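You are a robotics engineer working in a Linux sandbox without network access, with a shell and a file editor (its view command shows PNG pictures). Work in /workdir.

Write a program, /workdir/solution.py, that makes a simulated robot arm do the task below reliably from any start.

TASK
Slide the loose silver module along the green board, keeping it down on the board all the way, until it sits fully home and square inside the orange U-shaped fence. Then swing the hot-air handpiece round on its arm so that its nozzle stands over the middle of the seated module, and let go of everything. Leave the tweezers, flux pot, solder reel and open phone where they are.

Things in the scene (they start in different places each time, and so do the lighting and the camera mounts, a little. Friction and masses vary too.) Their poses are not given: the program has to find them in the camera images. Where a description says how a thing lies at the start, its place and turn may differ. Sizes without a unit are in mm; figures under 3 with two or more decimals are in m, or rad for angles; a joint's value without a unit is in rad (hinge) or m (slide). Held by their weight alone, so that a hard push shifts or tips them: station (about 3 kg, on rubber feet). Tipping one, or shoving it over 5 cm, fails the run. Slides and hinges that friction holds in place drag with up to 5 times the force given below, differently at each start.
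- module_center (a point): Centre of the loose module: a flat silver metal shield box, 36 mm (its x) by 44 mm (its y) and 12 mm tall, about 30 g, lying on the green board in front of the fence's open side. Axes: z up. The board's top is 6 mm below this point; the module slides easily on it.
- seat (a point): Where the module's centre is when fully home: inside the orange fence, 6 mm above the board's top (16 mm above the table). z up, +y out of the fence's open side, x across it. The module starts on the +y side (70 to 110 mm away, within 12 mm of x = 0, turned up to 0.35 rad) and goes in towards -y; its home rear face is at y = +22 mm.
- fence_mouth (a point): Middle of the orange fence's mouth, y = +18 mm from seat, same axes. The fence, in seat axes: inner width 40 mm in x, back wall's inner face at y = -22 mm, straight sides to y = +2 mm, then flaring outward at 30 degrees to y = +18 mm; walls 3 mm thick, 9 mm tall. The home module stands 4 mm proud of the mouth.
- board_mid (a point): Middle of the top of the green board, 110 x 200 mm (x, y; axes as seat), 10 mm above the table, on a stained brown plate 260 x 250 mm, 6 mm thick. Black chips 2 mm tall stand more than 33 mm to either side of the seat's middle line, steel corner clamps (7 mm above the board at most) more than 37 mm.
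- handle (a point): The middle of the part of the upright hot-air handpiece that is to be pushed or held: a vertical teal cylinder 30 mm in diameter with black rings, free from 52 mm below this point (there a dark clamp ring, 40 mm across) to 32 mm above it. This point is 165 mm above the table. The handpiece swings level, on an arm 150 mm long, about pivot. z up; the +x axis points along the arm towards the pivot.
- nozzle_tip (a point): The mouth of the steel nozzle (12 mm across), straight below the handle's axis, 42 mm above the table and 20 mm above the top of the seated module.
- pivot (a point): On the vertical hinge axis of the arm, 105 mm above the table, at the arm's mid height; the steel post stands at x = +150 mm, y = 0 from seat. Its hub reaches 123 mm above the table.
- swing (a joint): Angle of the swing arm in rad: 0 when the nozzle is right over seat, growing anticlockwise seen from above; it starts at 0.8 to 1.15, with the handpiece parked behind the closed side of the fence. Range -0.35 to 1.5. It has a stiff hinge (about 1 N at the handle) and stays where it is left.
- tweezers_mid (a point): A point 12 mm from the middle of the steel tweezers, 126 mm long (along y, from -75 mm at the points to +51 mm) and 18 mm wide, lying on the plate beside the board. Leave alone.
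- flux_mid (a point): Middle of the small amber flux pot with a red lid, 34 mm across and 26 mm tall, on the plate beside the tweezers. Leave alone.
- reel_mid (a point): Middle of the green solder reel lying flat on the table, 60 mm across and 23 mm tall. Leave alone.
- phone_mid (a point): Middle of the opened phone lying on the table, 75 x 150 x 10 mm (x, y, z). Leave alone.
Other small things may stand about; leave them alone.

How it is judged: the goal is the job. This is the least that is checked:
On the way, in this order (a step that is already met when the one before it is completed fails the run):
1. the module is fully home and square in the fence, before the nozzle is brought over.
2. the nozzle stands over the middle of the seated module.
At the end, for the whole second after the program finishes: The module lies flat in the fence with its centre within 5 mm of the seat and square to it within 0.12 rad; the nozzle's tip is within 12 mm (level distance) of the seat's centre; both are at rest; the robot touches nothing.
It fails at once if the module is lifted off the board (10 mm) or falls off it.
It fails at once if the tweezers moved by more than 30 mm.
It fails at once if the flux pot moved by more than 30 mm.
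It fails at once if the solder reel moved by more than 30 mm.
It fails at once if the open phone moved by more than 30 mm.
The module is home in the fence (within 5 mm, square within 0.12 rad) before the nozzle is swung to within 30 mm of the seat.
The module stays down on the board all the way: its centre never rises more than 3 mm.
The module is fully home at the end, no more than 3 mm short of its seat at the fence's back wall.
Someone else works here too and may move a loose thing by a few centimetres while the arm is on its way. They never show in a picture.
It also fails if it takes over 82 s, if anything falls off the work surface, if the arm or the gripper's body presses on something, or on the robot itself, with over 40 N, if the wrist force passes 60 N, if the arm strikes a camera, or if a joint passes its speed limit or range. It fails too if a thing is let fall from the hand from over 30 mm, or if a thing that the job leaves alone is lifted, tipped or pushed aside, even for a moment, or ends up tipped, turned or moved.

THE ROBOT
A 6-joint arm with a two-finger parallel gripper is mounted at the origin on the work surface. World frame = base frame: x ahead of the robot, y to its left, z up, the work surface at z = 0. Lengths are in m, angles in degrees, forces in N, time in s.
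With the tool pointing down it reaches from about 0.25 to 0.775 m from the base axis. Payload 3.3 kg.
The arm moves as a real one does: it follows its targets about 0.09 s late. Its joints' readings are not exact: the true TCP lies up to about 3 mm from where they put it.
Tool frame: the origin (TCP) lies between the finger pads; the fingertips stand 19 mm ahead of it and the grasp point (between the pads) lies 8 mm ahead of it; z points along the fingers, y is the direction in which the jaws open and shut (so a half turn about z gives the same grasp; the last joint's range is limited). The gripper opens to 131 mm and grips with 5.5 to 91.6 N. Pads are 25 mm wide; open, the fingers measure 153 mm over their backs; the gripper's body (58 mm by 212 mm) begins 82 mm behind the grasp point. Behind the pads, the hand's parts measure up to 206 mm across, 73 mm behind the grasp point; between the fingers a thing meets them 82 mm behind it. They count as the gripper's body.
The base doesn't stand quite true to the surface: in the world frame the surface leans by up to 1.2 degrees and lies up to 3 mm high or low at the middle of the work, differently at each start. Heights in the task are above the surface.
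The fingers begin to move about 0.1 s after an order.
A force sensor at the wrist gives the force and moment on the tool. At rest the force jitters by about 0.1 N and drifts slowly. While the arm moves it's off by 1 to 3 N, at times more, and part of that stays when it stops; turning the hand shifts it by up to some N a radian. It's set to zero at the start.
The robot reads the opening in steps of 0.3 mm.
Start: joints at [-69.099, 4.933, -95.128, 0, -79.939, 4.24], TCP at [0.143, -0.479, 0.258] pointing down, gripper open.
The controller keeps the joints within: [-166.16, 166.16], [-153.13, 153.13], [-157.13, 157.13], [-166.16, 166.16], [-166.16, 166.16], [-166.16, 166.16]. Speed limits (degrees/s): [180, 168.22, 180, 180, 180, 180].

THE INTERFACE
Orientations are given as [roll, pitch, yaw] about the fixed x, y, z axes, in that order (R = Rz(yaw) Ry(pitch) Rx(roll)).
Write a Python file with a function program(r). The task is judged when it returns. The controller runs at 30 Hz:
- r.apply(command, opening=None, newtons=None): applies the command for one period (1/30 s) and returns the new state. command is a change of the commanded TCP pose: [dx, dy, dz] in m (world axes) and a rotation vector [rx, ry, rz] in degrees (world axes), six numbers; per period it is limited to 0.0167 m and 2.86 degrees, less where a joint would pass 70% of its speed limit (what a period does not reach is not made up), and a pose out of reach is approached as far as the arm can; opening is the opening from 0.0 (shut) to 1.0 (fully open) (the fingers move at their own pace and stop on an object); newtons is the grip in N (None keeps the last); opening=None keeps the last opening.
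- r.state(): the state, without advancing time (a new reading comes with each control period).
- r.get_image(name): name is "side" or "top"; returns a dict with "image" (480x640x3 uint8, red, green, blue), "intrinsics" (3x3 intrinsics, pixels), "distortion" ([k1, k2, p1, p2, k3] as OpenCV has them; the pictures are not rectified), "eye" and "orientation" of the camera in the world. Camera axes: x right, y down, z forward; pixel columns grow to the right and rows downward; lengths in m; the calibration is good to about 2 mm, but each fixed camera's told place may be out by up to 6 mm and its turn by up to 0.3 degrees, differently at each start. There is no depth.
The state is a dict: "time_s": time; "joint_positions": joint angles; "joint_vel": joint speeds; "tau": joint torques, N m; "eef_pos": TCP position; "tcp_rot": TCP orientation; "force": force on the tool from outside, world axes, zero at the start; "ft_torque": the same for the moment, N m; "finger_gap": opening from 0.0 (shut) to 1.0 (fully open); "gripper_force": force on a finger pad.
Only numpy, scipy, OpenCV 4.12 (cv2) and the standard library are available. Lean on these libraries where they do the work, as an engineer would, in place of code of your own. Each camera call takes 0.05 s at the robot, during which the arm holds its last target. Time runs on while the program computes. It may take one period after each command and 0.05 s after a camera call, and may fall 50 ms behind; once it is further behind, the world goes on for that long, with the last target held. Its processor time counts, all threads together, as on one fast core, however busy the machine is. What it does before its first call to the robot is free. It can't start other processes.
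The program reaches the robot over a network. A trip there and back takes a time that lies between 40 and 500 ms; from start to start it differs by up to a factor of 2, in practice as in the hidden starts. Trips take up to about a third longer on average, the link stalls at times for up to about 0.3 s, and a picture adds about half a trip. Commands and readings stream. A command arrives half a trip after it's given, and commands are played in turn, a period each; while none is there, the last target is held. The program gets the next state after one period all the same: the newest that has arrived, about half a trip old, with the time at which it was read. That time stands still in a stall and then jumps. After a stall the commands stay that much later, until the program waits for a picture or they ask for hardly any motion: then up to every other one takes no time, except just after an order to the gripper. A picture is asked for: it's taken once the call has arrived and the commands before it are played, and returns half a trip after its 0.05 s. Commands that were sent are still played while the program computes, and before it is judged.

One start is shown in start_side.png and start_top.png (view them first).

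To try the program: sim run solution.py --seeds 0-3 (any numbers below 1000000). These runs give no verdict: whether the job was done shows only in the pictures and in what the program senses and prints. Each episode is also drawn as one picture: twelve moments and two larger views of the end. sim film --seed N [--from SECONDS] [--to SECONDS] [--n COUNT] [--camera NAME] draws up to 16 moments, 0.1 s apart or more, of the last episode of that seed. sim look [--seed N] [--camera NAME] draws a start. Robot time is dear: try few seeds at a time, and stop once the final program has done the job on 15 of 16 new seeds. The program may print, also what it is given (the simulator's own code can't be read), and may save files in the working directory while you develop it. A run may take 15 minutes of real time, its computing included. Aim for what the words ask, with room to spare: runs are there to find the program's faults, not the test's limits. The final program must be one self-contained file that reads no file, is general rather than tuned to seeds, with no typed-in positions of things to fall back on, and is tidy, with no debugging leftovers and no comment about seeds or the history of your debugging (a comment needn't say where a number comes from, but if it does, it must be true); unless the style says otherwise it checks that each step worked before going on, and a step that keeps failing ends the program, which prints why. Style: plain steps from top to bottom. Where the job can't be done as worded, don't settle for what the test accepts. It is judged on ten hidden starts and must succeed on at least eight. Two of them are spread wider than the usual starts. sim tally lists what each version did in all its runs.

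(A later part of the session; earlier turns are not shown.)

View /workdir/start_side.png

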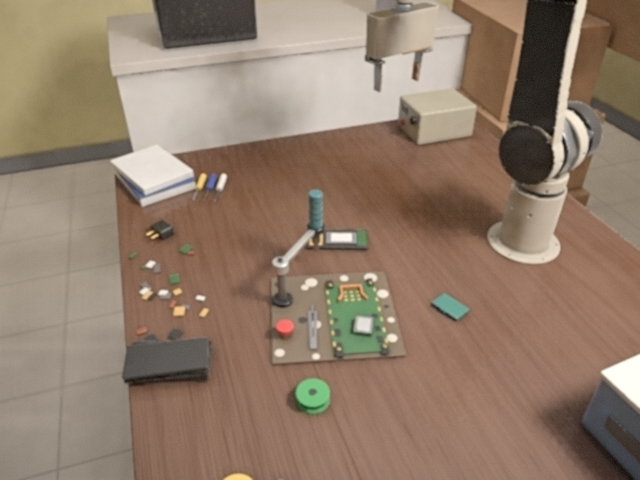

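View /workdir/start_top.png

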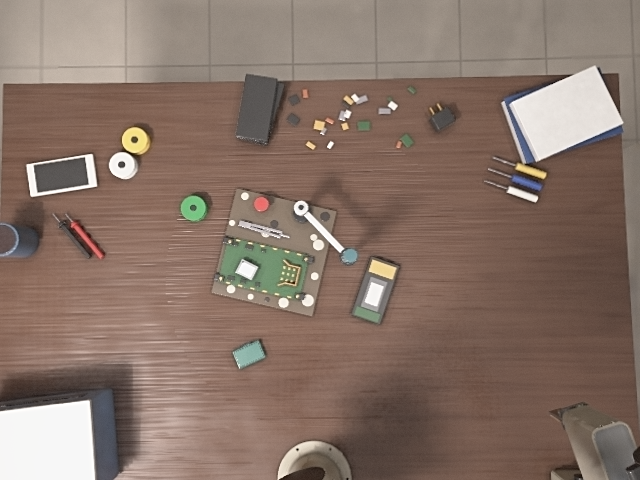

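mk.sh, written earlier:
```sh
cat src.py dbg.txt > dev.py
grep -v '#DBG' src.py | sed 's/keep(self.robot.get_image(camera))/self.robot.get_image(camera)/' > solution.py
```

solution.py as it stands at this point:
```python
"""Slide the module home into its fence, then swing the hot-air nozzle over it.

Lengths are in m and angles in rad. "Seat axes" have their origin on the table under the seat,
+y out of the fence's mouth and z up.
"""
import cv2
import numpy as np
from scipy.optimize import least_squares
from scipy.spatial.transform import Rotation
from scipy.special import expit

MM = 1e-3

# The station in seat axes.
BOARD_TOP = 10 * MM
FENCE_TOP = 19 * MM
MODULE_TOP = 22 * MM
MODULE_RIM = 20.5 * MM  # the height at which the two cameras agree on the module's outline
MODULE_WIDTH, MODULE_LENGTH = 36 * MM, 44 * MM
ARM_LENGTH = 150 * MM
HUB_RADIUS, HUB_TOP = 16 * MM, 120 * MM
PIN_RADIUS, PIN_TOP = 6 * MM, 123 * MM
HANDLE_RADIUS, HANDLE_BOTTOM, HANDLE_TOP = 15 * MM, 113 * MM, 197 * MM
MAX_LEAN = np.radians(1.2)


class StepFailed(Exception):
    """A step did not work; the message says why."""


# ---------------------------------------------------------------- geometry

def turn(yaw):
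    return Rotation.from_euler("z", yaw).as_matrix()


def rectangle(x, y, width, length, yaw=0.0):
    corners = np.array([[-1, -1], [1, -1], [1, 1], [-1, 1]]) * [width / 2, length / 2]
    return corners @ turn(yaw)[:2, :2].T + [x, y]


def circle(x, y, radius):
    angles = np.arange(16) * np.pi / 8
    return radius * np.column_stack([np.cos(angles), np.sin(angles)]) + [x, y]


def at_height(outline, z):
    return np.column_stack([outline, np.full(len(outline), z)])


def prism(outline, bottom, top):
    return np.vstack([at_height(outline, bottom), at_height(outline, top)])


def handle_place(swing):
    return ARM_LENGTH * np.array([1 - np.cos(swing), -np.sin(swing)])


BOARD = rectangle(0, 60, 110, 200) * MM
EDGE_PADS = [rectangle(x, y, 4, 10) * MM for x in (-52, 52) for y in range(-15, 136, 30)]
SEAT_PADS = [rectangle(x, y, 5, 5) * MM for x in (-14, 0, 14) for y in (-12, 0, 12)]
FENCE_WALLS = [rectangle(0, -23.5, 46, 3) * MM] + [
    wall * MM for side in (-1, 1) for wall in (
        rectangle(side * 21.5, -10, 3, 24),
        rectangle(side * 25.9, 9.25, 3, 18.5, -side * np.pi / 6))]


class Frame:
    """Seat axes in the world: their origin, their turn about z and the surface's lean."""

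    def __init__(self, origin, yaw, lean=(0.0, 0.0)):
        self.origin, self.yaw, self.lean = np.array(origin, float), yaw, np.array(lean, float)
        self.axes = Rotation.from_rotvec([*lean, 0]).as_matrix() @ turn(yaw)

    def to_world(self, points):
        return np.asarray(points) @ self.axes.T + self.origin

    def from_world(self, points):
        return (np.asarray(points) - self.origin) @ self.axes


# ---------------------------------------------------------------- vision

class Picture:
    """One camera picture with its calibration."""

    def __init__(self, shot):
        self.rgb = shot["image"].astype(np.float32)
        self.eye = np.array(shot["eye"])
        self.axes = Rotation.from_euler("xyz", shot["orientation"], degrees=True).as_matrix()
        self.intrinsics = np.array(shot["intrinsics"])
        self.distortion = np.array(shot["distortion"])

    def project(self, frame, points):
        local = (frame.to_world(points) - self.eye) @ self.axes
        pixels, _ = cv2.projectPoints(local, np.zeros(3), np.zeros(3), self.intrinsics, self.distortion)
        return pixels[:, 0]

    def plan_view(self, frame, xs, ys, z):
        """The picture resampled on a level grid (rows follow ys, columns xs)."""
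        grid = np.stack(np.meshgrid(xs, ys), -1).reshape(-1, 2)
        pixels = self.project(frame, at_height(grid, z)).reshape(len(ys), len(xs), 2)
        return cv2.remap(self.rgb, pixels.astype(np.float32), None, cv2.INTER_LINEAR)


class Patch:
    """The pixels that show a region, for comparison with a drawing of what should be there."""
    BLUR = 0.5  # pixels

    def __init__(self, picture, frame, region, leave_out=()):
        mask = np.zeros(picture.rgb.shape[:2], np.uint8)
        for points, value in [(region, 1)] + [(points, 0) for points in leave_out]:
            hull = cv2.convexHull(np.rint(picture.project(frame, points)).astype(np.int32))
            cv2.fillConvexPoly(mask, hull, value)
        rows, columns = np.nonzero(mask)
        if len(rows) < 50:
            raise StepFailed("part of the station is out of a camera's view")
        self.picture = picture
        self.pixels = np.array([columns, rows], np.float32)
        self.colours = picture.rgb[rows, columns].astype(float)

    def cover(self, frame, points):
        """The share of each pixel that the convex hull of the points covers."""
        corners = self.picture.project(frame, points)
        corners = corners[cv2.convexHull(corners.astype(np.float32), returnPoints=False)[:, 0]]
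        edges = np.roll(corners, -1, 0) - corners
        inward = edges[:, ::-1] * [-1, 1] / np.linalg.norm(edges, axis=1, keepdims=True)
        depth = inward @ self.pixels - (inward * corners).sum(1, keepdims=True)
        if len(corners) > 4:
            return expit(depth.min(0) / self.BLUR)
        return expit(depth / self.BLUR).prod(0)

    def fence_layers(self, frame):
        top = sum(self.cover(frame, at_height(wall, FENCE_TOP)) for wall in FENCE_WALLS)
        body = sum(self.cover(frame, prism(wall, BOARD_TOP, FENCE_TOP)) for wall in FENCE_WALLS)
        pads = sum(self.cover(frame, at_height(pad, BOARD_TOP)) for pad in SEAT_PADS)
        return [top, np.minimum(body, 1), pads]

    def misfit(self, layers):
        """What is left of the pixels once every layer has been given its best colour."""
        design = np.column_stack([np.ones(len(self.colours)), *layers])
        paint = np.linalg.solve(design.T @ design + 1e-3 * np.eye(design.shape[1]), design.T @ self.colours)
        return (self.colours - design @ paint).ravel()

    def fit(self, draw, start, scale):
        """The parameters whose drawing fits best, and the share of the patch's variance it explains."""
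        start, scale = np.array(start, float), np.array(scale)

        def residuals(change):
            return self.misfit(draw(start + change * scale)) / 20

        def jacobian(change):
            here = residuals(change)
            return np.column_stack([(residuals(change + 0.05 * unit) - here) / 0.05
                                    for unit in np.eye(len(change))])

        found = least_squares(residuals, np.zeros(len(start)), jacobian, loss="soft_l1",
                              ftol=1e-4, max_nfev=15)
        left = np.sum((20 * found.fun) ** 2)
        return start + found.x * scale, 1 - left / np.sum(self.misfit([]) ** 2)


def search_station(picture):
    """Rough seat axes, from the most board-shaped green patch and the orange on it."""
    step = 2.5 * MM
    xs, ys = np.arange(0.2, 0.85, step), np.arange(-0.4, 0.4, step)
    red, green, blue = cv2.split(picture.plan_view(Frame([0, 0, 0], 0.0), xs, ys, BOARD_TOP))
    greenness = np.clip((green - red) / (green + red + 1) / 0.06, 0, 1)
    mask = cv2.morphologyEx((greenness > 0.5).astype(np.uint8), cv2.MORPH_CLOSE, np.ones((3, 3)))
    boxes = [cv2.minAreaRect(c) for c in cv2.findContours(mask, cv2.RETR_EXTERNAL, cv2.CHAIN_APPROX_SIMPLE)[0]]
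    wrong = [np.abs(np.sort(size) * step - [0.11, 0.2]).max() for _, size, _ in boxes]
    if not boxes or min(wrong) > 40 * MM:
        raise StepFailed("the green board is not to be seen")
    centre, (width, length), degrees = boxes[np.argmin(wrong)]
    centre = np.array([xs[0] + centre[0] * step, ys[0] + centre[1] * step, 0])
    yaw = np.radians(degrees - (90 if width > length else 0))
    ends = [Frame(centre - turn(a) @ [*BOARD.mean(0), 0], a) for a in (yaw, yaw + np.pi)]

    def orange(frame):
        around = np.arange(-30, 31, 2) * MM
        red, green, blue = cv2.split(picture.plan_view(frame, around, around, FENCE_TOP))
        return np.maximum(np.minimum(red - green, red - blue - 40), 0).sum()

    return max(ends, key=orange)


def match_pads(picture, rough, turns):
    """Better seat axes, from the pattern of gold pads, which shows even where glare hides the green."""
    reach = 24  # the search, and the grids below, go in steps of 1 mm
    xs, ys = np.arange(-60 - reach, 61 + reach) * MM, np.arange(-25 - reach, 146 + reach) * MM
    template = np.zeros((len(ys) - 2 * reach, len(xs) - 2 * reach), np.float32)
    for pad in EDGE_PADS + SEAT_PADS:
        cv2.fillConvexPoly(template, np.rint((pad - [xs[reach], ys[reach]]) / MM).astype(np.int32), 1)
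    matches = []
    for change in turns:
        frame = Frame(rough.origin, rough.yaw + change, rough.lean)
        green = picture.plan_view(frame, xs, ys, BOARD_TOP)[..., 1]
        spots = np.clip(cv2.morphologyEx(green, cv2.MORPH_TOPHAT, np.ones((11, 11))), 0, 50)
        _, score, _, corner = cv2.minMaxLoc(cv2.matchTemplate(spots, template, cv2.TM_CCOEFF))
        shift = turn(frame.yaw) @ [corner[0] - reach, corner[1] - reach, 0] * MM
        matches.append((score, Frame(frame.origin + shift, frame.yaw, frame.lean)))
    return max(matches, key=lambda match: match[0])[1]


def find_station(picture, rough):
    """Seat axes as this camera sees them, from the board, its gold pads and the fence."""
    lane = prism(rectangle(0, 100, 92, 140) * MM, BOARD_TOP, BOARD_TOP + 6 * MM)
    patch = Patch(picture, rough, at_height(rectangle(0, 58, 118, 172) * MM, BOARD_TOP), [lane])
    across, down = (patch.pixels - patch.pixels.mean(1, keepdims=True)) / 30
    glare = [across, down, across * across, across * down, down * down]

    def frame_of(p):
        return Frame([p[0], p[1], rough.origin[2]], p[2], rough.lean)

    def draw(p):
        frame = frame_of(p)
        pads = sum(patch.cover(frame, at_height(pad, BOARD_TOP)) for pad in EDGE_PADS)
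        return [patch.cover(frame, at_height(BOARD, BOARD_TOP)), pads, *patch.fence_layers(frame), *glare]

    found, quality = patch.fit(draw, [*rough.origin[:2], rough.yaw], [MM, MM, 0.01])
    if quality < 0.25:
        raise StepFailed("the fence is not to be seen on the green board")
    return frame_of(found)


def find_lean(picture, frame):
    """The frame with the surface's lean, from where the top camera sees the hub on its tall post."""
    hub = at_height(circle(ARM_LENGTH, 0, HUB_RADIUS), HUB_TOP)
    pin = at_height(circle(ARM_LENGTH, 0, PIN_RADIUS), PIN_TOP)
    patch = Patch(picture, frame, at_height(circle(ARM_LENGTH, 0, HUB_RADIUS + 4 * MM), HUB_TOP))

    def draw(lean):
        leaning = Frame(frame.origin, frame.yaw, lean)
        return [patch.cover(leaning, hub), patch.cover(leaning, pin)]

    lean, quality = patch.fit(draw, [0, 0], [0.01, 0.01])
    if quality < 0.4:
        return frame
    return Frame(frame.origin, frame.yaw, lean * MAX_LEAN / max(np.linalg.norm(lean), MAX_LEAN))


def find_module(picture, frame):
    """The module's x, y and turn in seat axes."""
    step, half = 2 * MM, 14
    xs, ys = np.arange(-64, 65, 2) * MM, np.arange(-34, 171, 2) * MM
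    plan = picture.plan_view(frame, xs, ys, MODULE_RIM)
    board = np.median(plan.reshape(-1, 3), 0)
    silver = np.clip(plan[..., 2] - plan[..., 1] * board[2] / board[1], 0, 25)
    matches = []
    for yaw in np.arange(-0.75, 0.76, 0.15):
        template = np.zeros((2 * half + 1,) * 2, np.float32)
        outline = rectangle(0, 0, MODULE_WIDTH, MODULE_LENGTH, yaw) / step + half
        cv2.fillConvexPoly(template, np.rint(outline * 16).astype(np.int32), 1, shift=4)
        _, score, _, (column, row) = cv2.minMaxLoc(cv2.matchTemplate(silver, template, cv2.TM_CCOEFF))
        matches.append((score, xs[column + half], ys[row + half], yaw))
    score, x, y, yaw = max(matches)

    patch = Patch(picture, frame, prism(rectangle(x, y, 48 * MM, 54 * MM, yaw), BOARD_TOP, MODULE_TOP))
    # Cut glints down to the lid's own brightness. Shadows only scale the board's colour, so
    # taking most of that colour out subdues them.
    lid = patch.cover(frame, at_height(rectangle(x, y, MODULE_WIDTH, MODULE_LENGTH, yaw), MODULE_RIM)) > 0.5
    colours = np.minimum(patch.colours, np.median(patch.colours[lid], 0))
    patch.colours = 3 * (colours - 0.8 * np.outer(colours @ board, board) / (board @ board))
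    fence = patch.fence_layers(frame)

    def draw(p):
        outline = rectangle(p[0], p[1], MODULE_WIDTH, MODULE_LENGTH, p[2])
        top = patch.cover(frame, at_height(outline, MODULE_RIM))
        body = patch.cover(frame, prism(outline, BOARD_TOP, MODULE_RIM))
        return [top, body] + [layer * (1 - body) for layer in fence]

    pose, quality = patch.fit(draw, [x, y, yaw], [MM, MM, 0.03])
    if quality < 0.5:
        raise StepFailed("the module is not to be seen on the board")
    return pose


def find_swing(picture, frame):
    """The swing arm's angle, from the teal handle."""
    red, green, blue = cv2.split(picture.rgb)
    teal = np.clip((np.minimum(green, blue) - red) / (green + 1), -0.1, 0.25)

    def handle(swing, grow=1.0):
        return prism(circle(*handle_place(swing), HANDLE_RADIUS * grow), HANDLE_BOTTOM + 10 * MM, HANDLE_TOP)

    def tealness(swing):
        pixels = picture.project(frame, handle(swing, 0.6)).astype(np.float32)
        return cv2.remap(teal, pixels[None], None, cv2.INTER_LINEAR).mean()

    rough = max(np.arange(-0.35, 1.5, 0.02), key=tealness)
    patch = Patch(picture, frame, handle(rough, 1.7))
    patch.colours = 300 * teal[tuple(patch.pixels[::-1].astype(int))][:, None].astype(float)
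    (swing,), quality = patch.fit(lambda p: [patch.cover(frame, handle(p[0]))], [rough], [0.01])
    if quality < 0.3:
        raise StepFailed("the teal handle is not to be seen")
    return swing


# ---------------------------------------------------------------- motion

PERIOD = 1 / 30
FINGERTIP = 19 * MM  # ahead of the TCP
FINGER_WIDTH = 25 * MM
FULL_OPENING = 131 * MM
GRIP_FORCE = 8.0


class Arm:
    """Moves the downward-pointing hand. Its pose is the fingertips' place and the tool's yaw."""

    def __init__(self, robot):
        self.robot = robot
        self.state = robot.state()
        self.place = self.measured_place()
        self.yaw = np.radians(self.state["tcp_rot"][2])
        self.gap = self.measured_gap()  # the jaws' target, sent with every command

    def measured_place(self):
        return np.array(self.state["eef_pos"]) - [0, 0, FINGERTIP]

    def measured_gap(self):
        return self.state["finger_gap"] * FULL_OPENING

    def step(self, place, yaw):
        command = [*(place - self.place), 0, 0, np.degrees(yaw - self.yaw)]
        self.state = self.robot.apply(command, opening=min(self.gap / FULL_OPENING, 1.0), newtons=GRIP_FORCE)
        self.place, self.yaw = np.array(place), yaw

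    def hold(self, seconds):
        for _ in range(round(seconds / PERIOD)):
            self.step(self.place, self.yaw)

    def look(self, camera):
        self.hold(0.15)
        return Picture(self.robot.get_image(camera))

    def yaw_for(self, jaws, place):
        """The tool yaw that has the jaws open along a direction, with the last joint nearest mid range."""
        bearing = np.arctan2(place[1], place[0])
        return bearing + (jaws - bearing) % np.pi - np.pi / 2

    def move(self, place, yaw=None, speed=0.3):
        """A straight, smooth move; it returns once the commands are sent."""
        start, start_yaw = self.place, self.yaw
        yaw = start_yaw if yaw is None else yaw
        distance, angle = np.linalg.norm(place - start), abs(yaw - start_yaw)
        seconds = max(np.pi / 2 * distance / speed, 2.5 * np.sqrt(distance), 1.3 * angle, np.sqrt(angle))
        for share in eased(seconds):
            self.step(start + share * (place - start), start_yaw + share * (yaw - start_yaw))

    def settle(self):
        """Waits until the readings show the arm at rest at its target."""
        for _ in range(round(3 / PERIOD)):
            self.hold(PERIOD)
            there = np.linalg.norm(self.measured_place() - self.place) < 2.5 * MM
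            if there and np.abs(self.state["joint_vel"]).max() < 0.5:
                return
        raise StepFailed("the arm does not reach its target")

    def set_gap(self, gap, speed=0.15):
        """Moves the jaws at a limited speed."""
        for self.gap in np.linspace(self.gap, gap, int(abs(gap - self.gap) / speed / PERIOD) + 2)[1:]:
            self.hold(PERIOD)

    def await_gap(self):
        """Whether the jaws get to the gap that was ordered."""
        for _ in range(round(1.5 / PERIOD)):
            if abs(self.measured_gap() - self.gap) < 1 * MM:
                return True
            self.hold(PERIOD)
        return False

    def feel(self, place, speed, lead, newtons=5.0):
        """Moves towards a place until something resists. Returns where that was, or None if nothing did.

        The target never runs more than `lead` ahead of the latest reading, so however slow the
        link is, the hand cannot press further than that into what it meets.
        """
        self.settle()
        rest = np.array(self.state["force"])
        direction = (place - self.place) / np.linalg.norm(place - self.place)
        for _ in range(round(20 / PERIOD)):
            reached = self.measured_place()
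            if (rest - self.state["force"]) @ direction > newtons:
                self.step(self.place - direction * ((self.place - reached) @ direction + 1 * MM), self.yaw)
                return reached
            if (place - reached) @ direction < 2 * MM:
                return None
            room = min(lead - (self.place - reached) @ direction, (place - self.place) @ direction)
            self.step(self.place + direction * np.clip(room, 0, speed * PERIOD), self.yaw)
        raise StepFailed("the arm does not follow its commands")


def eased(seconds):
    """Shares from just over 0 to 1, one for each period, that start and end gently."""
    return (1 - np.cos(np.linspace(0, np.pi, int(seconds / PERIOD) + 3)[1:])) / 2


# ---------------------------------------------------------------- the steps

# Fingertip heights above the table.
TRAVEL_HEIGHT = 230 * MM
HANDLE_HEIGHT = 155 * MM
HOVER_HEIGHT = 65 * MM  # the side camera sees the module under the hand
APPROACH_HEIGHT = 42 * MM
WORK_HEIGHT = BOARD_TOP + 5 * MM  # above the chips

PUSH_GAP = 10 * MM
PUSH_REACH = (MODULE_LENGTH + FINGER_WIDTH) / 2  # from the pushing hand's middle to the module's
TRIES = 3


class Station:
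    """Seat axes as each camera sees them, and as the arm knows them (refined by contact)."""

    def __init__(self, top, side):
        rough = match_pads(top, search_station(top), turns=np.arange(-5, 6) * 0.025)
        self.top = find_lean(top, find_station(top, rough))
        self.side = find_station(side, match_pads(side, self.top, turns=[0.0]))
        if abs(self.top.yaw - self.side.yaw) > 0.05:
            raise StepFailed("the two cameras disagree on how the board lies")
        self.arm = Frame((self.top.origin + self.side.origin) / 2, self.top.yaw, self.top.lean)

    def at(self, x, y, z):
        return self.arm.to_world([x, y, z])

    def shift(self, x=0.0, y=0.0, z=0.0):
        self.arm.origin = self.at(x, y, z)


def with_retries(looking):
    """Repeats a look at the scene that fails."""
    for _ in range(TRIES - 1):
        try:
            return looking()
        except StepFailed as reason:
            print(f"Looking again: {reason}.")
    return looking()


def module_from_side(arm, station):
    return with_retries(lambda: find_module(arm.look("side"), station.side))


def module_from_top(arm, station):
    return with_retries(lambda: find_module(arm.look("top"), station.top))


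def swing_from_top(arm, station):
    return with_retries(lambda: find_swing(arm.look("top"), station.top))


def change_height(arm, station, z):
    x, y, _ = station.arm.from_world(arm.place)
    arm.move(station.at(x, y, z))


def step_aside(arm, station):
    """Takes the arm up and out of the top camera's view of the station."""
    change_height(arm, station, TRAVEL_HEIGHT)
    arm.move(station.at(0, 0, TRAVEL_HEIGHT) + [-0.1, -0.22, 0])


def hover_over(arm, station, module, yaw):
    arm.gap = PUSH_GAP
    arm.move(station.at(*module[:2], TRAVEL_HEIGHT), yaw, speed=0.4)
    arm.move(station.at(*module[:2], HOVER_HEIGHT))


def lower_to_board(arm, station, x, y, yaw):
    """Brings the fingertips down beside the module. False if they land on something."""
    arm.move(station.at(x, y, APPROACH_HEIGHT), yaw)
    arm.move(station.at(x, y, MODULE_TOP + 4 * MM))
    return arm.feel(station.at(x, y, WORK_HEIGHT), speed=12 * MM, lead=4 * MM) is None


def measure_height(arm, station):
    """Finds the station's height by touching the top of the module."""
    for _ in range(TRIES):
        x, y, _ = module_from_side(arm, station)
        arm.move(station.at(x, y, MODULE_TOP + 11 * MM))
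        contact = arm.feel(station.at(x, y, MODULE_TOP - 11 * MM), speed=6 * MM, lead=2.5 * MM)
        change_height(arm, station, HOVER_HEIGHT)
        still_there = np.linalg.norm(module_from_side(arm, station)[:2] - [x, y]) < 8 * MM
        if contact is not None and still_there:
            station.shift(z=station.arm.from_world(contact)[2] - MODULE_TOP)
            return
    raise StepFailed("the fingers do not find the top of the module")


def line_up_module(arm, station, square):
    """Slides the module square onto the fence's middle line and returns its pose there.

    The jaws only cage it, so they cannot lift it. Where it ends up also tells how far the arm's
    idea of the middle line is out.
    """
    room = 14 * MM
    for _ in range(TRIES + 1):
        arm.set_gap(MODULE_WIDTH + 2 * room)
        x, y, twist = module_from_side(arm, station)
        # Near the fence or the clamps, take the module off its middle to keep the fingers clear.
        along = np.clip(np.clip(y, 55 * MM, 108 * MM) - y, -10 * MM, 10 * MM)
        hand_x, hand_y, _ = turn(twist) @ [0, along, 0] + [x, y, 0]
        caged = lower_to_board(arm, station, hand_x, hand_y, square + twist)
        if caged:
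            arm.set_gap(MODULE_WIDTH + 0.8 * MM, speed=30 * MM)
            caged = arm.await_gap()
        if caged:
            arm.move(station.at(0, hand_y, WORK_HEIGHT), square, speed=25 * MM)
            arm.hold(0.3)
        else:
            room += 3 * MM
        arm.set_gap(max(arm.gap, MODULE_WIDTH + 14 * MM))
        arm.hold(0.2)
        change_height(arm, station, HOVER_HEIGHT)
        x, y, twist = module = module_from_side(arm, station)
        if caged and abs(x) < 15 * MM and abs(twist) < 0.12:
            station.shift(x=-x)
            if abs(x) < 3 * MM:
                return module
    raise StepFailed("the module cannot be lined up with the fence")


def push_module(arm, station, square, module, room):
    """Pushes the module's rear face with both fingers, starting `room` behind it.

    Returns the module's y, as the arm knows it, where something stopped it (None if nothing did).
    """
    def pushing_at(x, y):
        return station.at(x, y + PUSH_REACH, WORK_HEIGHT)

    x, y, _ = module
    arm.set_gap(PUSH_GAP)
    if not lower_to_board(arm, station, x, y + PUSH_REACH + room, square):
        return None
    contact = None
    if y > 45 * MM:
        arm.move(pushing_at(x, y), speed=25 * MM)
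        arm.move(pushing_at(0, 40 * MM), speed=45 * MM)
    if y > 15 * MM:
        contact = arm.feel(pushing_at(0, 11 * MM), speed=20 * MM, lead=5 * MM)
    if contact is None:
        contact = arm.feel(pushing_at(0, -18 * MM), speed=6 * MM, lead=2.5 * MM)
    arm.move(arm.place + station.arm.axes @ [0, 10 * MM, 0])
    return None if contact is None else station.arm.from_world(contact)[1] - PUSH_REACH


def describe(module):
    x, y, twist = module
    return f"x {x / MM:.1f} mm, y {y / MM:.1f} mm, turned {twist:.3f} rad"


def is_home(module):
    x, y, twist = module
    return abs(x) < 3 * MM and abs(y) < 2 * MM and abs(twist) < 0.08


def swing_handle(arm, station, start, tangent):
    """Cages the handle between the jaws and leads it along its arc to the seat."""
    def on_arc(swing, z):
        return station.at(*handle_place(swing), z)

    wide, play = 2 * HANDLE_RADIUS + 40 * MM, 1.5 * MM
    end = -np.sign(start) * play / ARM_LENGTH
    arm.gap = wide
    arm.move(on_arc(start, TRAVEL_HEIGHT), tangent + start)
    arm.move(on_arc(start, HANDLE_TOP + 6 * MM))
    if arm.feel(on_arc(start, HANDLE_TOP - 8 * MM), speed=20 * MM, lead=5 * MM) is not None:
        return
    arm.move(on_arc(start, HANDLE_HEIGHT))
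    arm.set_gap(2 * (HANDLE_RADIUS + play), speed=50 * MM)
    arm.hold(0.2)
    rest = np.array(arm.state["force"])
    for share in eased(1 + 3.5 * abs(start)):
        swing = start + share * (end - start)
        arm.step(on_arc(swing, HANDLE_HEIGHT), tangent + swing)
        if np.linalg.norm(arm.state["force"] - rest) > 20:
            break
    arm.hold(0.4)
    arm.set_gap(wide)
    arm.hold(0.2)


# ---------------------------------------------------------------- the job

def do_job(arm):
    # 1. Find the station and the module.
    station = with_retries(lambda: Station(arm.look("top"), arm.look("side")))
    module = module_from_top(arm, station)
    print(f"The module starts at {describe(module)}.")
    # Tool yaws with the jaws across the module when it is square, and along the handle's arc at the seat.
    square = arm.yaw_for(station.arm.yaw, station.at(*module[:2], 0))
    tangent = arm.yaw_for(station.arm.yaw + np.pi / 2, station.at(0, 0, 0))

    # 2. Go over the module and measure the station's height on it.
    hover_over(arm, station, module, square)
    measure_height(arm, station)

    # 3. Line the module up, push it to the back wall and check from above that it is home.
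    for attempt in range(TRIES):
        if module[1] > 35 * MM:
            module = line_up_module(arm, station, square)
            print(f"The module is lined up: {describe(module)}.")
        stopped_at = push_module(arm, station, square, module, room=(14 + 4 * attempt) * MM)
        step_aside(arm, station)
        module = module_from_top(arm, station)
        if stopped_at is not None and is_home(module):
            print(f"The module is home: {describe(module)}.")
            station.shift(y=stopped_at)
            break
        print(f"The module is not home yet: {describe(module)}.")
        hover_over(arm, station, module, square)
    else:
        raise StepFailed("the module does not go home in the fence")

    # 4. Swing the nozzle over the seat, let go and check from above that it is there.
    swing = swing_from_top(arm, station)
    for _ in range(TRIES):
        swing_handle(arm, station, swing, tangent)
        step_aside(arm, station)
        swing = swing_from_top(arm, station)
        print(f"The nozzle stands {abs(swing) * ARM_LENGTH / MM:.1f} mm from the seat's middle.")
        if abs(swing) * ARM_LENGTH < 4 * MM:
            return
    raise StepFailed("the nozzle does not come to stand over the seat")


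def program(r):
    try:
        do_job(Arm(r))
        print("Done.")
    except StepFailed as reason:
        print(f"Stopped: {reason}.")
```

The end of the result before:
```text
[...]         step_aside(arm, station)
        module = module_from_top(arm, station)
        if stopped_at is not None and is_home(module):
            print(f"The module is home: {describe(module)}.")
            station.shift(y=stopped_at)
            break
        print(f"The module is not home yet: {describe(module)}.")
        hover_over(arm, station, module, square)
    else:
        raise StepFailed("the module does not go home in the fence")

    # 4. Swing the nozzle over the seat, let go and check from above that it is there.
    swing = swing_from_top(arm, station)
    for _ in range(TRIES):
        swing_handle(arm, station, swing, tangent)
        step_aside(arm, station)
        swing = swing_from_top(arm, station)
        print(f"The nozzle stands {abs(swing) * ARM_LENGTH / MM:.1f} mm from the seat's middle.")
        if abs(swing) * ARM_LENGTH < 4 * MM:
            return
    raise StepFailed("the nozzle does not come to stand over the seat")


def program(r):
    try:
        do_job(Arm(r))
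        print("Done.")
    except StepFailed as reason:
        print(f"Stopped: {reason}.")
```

```bash
cd /workdir; python3 - <<'E'
s=open('src.py').read()
def rep(a,b):
    global s
    assert s.count(a)==1,a
    s=s.replace(a,b)
rep('''    arm.move(station.at(0, 0, TRAVEL_HEIGHT) + [-0.1, -0.22, 0])
''','''    x, y, z = station.at(0, 0, TRAVEL_HEIGHT)
    arm.move(turn(np.arctan2(y, x) - ASIDE_ANGLE) @ [ASIDE_RADIUS, 0, z])
''')
rep("PUSH_GAP = 10","ASIDE_ANGLE, ASIDE_RADIUS = 0.6, 0.42  # about the base, clockwise from the seat\nPUSH_GAP = 10")
rep("np.arange(-0.4, 0.4, step)","np.arange(-0.5, 0.5, step)")
rep('''    greenness = np.clip((green - red) / (green + red + 1) / 0.06, 0, 1)
''','''    greenness = (green - red) / (green + red + 1)
''')
rep("(greenness > 0.5)","(greenness > 0.03)")
rep("    score, x, y, yaw = max","    _, x, y, yaw = max")
rep("57.3], score, quality","57.3], quality")
rep("        if len(corners) > 4:\n","        if len(corners) > 4:  # blunt corners; the product below suits square ones\n")
rep("    reach = 24  # the search, and the grids below, go in steps of 1 mm","    reach = 24  # how far the search goes, in grid steps of 1 mm")
rep('''    """The frame with the surface's lean, from where the top camera sees the hub on its tall post."""''','''    """The frame with the surface's lean, from where the top camera sees the hub on its tall post.

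    The lean is small enough to do without, so the frame stays level if the hub is not clear.
    """''')
rep('''        def residuals(change):
            return self.misfit(draw(start + change * scale)) / 20''','''        def residuals(change):
            return self.misfit(draw(start + change * scale))''')
rep('''loss="soft_l1",
''','''loss="soft_l1", f_scale=20,
''')
rep('''        left = np.sum((20 * found.fun) ** 2)
        return start + found.x * scale, 1 - left / np.sum''','''        return start + found.x * scale, 1 - np.sum(found.fun ** 2) / np.sum''')
open('src.py','w').write(s)
E
sh mk.sh; python3 t5.py | head -11; grep -nE 'dbg|DBG|keep\(|log\(|save\(' solution.py; sim run solution.py --seeds 2000-2007
```

```text
[472.18  42.38   0.  ] [465.21  39.8    0.  ] [-16.84 -16.52]
[560.16  50.13   0.  ] [564.32  42.05   0.  ] [15.36 15.34]
[510.61 -96.51   0.  ] [515.63 -86.23   0.  ] [-14.12 -13.61]
[ 489.93 -100.53    0.  ] [488.93 -96.11   0.  ] [2.75 2.82]
[514.16 -38.77   0.  ] [519.78 -39.41   0.  ] [-14.74 -14.09]
[442.83 -31.59   0.  ] [445.47 -30.61   0.  ] [-7.64 -7.14]
[ 505.32 -168.11    0.  ] [ 504.82 -165.47    0.  ] [-4.07 -4.34]
[502.69  14.63   0.  ] [505.34  14.87   0.  ] [-9.36 -8.99]
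100 [-0.13  0.21] [-0.47 -0.55] -1.4 [ 0.66 -0.65  1.13] [0.59 0.48 0.94 0.92]
101 [0.45 0.06] [0.13 3.48] 0.2 [ 1.49 -4.01 -0.88] [0.6  0.72 0.88 0.93]
102 [-0.58  0.82] [0.21 0.62] 1.4 [ 0.96  0.04 -0.32] [0.51 0.65 0.95 0.92]
seed 2000: ran (40.63 s, 0.32 s of it while the program computed)
  peaks (forces smoothed over 0.04 s; joint_speed as a share of its limit): {'wrist_N': 10.31, 'joint_speed': 0.34}
  printed:
    The module starts at x 3.5 mm, y 80.8 mm, turned -0.067 rad.
    The module is lined up: x 1.5 mm, y 82.0 mm, turned 0.013 rad.
    The module is home: x -0.2 mm, y -0.1 mm, turned -0.002 rad.
    The nozzle stands 0.4 mm from the seat's middle.
    Done.
seed 2001: ran (45.25 s, 0.54 s of it while the program computed)
  peaks (forces smoothed over 0.04 s; joint_speed as a share of its limit): {'wrist_N': 9.85, 'joint_speed': 0.32}
  printed:
    The module starts at x -1.2 mm, y 83.1 mm, turned 0.203 rad.
    The module is lined up: x 2.2 mm, y 84.4 mm, turned 0.026 rad.
    The module is home: x -0.4 mm, y -0.2 mm, turned -0.002 rad.
    The nozzle stands 1.5 mm from the seat's middle.
    Done.
seed 2002: ran (40.89 s, 0.32 s of it while the program computed)
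  peaks (forces smoothed over 0.04 s; joint_speed as a share of its limit): {'wrist_N': 10.71, 'joint_speed': 0.34}
  printed:
    The module starts at x 4.3 mm, y 75.9 mm, turned -0.226 rad.
    The module is lined up: x -0.1 mm, y 77.5 mm, turned -0.020 rad.
    The module is home: x 0.8 mm, y 0.4 mm, turned 0.017 rad.
    The nozzle stands 1.3 mm from the seat's middle.
    Done.
seed 2003: ran (49.55 s, 0.39 s of it while the program computed)
  peaks (forces smoothed over 0.04 s; joint_speed as a share of its limit): {'wrist_N': 9.08, 'joint_speed': 0.33}
  printed:
    The module starts at x 11.8 mm, y 75.3 mm, turned -0.181 rad.
    The module is lined up: x -0.9 mm, y 75.1 mm, turned 0.002 rad.
    The module is home: x 0.1 mm, y 0.3 mm, turned 0.005 rad.
    The nozzle stands 0.5 mm from the seat's middle.
    Done.
seed 2004: ran (41.55 s, 0.27 s of it while the program computed)
  peaks (forces smoothed over 0.04 s; joint_speed as a share of its limit): {'wrist_N': 12.53, 'joint_speed': 0.41}
  printed:
    The module starts at x 0.8 mm, y 72.3 mm, turned 0.045 rad.
    The module is lined up: x 0.2 mm, y 73.1 mm, turned 0.009 rad.
    The module is home: x -0.5 mm, y 0.0 mm, turned 0.009 rad.
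    The nozzle stands 0.1 mm from the seat's middle.
    Done.
seed 2005: ran (42.08 s, 0.37 s of it while the program computed)
  peaks (forces smoothed over 0.04 s; joint_speed as a share of its limit): {'wrist_N': 12.7, 'joint_speed': 0.48}
  printed:
    The module starts at x -11.4 mm, y 93.5 mm, turned 0.129 rad.
    The module is lined up: x 0.6 mm, y 93.7 mm, turned 0.012 rad.
    The module is home: x 0.1 mm, y -0.1 mm, turned 0.003 rad.
    The nozzle stands 1.9 mm from the seat's middle.
    Done.
seed 2006: ran (49.83 s, 0.34 s of it while the program computed)
  peaks (forces smoothed over 0.04 s; joint_speed as a share of its limit): {'wrist_N': 19.86, 'joint_speed': 0.3}
  printed:
    The module starts at x -4.8 mm, y 107.9 mm, turned -0.069 rad.
    The module is lined up: x 0.5 mm, y 108.0 mm, turned 0.018 rad.
    The module is home: x -0.5 mm, y 0.3 mm, turned -0.006 rad.
    The nozzle stands 0.3 mm from the seat's middle.
    Done.
seed 2007: ran (43.27 s, 0.44 s of it while the program computed)
  peaks (forces smoothed over 0.04 s; joint_speed as a share of its limit): {'wrist_N': 13.68, 'joint_speed': 0.37}
  printed:
    The module starts at x -4.8 mm, y 93.8 mm, turned -0.291 rad.
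    The module is lined up: x 2.3 mm, y 91.3 mm, turned -0.006 rad.
    The module is home: x -0.6 mm, y -0.6 mm, turned -0.002 rad.
    The nozzle stands 1.0 mm from the seat's middle.
    Done.
seed 2000 drawn, picture: /workdir/pics/film_30_2000.png
seed 2001 drawn, picture: /workdir/pics/film_30_2001.png
seed 2002 drawn, picture: /workdir/pics/film_30_2002.png
seed 2003 drawn, picture: /workdir/pics/film_30_2003.png
seed 2004 drawn, picture: /workdir/pics/film_30_2004.png
seed 2005 drawn, picture: /workdir/pics/film_30_2005.png
seed 2006 drawn, picture: /workdir/pics/film_30_2006.png
seed 2007 drawn, picture: /workdir/pics/film_30_2007.png
8 run
```

View /workdir/pics/film_30_2006.png

```bash
cd /workdir; sim film --seed 2007 --from 11 --to 27 --n 16 --camera side; sim tally
```

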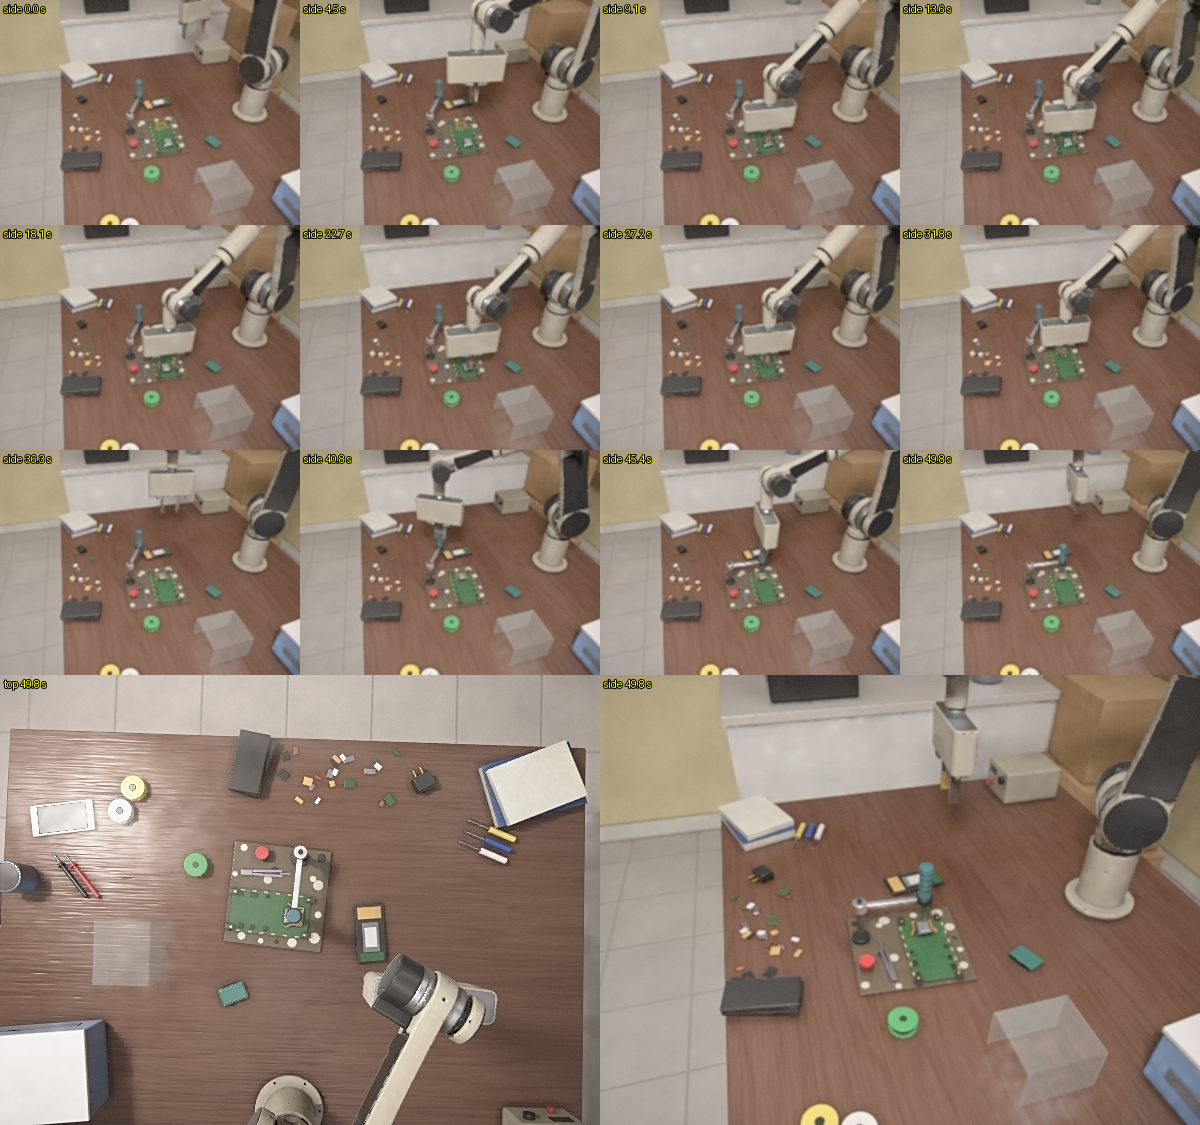

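```text
picture: /workdir/pics/part_0_2007.png
version 1, cap.py: 8 runs, on seeds 0-7; peak wrist force 0 N, highest fall 0 mm, largest shift of a thing to be left alone 0 mm
version 2, e1.py: 1 runs, on seeds 0; peak wrist force 2 N, highest fall 0 mm, largest shift of a thing to be left alone 0 mm
version 3, dev.py: 1 runs, on seeds 0; peak wrist force 14 N, highest fall 0 mm, largest shift of a thing to be left alone 0 mm
version 4, dev.py: 5 runs, on seeds 1-5; peak wrist force 20 N, highest fall 0 mm, largest shift of a thing to be left alone 0 mm
version 5, dev.py: 5 runs, on seeds 2,5-8; peak wrist force 14 N, highest fall 0 mm, largest shift of a thing to be left alone 0 mm
version 6, dev.py: 2 runs, on seeds 101,111; peak wrist force 21 N, highest fall 0 mm, largest shift of a thing to be left alone 0 mm
version 7, solution.py as it stands: 8 runs, on seeds 2000-2007; peak wrist force 20 N, highest fall 0 mm, largest shift of a thing to be left alone 0 mm
```

```bash
cd /workdir; sim run solution.py --seeds 2008-2015
```

```bash
cd /workdir; python3 - <<'E'
s=open('dev.py').read()
s=s.replace('''    # 3. Line the module up''','''    x,y,t=module_from_side(arm,station); arm.set_gap(.064); lower_to_board(arm,station,x,y,square+t); arm.set_gap(.036,speed=.03); arm.hold(.4)
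    arm.move(station.at(.012,y-.036,WORK_HEIGHT),square-.3,speed=.03); arm.hold(.3); arm.set_gap(.05); arm.hold(.2); change_height(arm,station,TRAVEL_HEIGHT)
    hover_over(arm, station, module, square); measure_height(arm,station)
    # 3. Line the module up''')
open('moved.py','w').write(s)
E
sim run moved.py --seeds 8
```

```text
seed 2008: ran (48.15 s, 0.36 s of it while the program computed)
  peaks (forces smoothed over 0.04 s; joint_speed as a share of its limit): {'wrist_N': 15.3, 'joint_speed': 0.4}
  printed:
    The module starts at x -5.7 mm, y 100.3 mm, turned 0.321 rad.
    The module is lined up: x -0.3 mm, y 103.2 mm, turned 0.034 rad.
    The module is home: x -0.6 mm, y -0.2 mm, turned -0.012 rad.
    The nozzle stands 1.7 mm from the seat's middle.
    Done.
seed 2009: ran (41.91 s, 0.34 s of it while the program computed)
  peaks (forces smoothed over 0.04 s; joint_speed as a share of its limit): {'wrist_N': 11.25, 'joint_speed': 0.31}
  printed:
    The module starts at x -4.1 mm, y 77.6 mm, turned -0.145 rad.
    The module is lined up: x -1.8 mm, y 78.8 mm, turned -0.020 rad.
    The module is home: x 0.3 mm, y 0.4 mm, turned 0.005 rad.
    The nozzle stands 1.5 mm from the seat's middle.
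    Done.
seed 2010: ran (48.68 s, 0.46 s of it while the program computed)
  peaks (forces smoothed over 0.04 s; joint_speed as a share of its limit): {'wrist_N': 21.4, 'joint_speed': 0.44}
  printed:
    The module starts at x 8.8 mm, y 89.9 mm, turned 0.262 rad.
    The module is lined up: x 0.1 mm, y 90.0 mm, turned 0.007 rad.
    The module is home: x 0.4 mm, y -0.1 mm, turned 0.007 rad.
    The nozzle stands 0.2 mm from the seat's middle.
    Done.
seed 2011: ran (40.75 s, 0.3 s of it while the program computed)
  peaks (forces smoothed over 0.04 s; joint_speed as a share of its limit): {'wrist_N': 21.03, 'joint_speed': 0.47}
  printed:
    The module starts at x 3.6 mm, y 85.4 mm, turned 0.290 rad.
    The module is lined up: x 2.0 mm, y 83.7 mm, turned -0.006 rad.
    The module is home: x 0.3 mm, y -0.0 mm, turned 0.007 rad.
    The nozzle stands 0.7 mm from the seat's middle.
    Done.
seed 2012: ran (42.98 s, 0.29 s of it while the program computed)
  peaks (forces smoothed over 0.04 s; joint_speed as a share of its limit): {'wrist_N': 9.3, 'joint_speed': 0.34}
  printed:
    The module starts at x 8.0 mm, y 101.8 mm, turned -0.049 rad.
    The module is lined up: x -0.5 mm, y 101.3 mm, turned 0.003 rad.
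    The module is home: x -0.2 mm, y 0.2 mm, turned 0.007 rad.
    The nozzle stands 2.2 mm from the seat's middle.
    Done.
seed 2013: ran (42.81 s, 0.3 s of it while the program computed)
  peaks (forces smoothed over 0.04 s; joint_speed as a share of its limit): {'wrist_N': 13.53, 'joint_speed': 0.37}
  printed:
    The module starts at x 8.1 mm, y 92.1 mm, turned 0.315 rad.
    The module is lined up: x 0.5 mm, y 91.6 mm, turned 0.027 rad.
    The module is home: x -0.9 mm, y -0.0 mm, turned -0.004 rad.
    The nozzle stands 2.0 mm from the seat's middle.
    Done.
seed 2014: ran (43.69 s, 0.33 s of it while the program computed)
  peaks (forces smoothed over 0.04 s; joint_speed as a share of its limit): {'wrist_N': 10.29, 'joint_speed': 0.26}
  printed:
    The module starts at x 6.8 mm, y 109.5 mm, turned 0.193 rad.
    The module is lined up: x -2.3 mm, y 109.0 mm, turned 0.010 rad.
    The module is home: x -0.0 mm, y 0.4 mm, turned 0.006 rad.
    The nozzle stands 0.9 mm from the seat's middle.
    Done.
seed 2015: ran (48.34 s, 0.27 s of it while the program computed)
  peaks (forces smoothed over 0.04 s; joint_speed as a share of its limit): {'wrist_N': 10.87, 'joint_speed': 0.32}
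  printed:
    The module starts at x -7.9 mm, y 74.7 mm, turned 0.264 rad.
    The module is lined up: x 0.8 mm, y 75.0 mm, turned 0.004 rad.
    The module is home: x -0.1 mm, y -0.1 mm, turned 0.006 rad.
    The nozzle stands 2.4 mm from the seat's middle.
    Done.
seed 2008 drawn, picture: /workdir/pics/film_38_2008.png
seed 2009 drawn, picture: /workdir/pics/film_38_2009.png
seed 2010 drawn, picture: /workdir/pics/film_38_2010.png
seed 2011 drawn, picture: /workdir/pics/film_38_2011.png
seed 2012 drawn, picture: /workdir/pics/film_38_2012.png
seed 2013 drawn, picture: /workdir/pics/film_38_2013.png
seed 2014 drawn, picture: /workdir/pics/film_38_2014.png
seed 2015 drawn, picture: /workdir/pics/film_38_2015.png
8 run
```

```text
seed 8: ran (54.38 s, 0.38 s of it while the program computed)
  peaks (forces smoothed over 0.04 s; joint_speed as a share of its limit): {'wrist_N': 10.78, 'joint_speed': 0.38}
  printed:
    0.4 station [521.33  22.78   9.75] 0.61
    0.4 lean [0.02 0.1 ] 0.8
    0.4 station [516.65  16.63  10.19] 0.74
    0.4 top-side [5.66 5.27 0.01]
    1.0 module [ 9.1  85.71 -4.84] 0.95
    The module starts at x 9.1 mm, y 85.7 mm, turned -0.084 rad.
    6.3 module [10.42 86.91 -5.72] 0.87
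    9.5 contact [514.62 106.94  20.87] [-0.04  0.18 -1.35] [-1.27  0.46  8.16]
    10.2 module [10.24 86.85 -5.79] 0.87
    10.2 shift [ 0.    0.   -1.16]
    10.5 module [10.22 86.84 -5.77] 0.87
    20.0 module [ 13.09  50.24 -15.59] 0.91
    22.9 contact [523.46  71.26  20.89] [-0.04  0.17 -1.24] [-0.79 -0.1   6.56]
    23.7 module [ 11.96  50.21 -18.22] 0.91
    23.7 shift [0.   0.   0.04]
    24.3 module [ 11.85  49.23 -17.72] 0.91
    30.0 module [-1.36 50.25 -2.06] 0.89
    30.0 shift [1.36 0.   0.  ]
    The module is lined up: x -1.4 mm, y 50.3 mm, turned -0.036 rad.
    37.0 contact [514.05  57.55  14.49] [-0.01 -0.85 -0.59] [-0.68  5.56  0.44]
    40.5 module [-0.45  0.43  0.05] 0.87
    The module is home: x -0.5 mm, y 0.4 mm, turned 0.001 rad.
    40.5 shift [0.   3.64 0.  ]
    40.8 swing 125.87 0.73
    52.7 swing -1.72 0.87
    The nozzle stands 1.7 mm from the seat's middle.
    Done.
    file 4878952
seed 8 drawn, picture: /workdir/pics/film_39_8.png
1 run
```

```bash
cd /workdir; python3 - <<'E'
import cv2,glob,numpy as np
T=[cv2.resize(cv2.imread(f)[790:1060,760:1080],None,fx=1.5,fy=1.5,interpolation=cv2.INTER_CUBIC) for f in sorted(glob.glob('pics/film_3[08]_20*.png'))]
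cv2.imwrite('pics/z.png',np.vstack([np.hstack(T[i:i+4]) for i in range(0,16,4)]))
E
sim tally | tail -3
```

View /workdir/pics/z.png

```text
version 6, dev.py: 2 runs, on seeds 101,111; peak wrist force 21 N, highest fall 0 mm, largest shift of a thing to be left alone 0 mm
version 7, solution.py as it stands: 16 runs, on seeds 2000-2015; peak wrist force 21 N, highest fall 0 mm, largest shift of a thing to be left alone 0 mm
version 8, moved.py: 1 runs, on seeds 8; peak wrist force 11 N, highest fall 0 mm, largest shift of a thing to be left alone 0 mm
```

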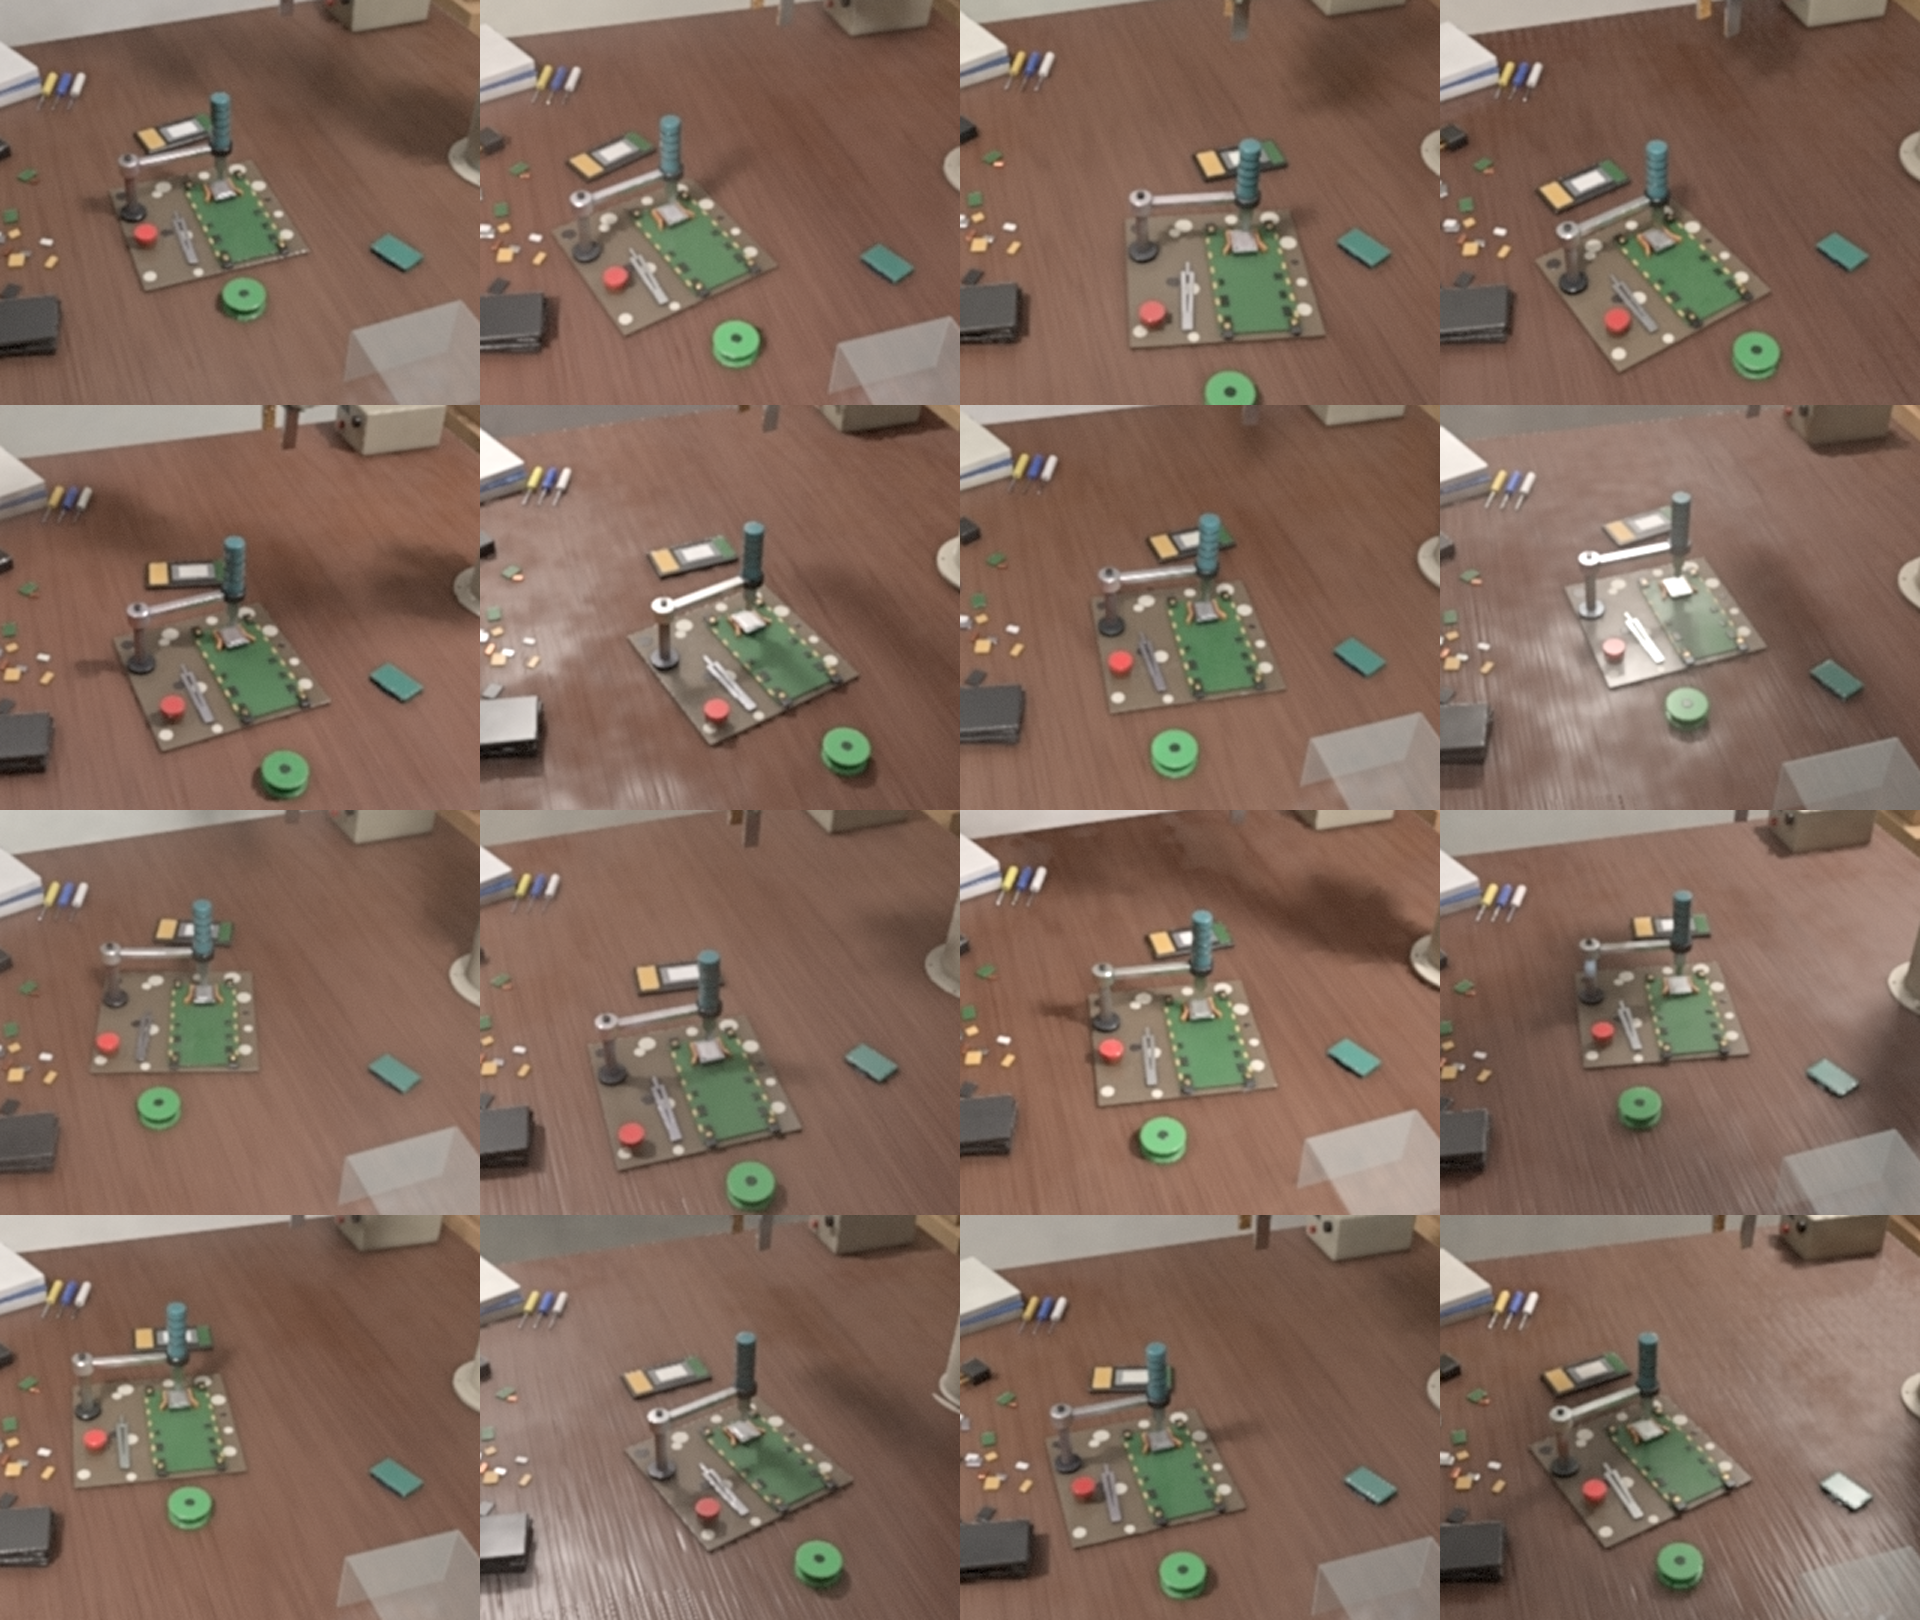

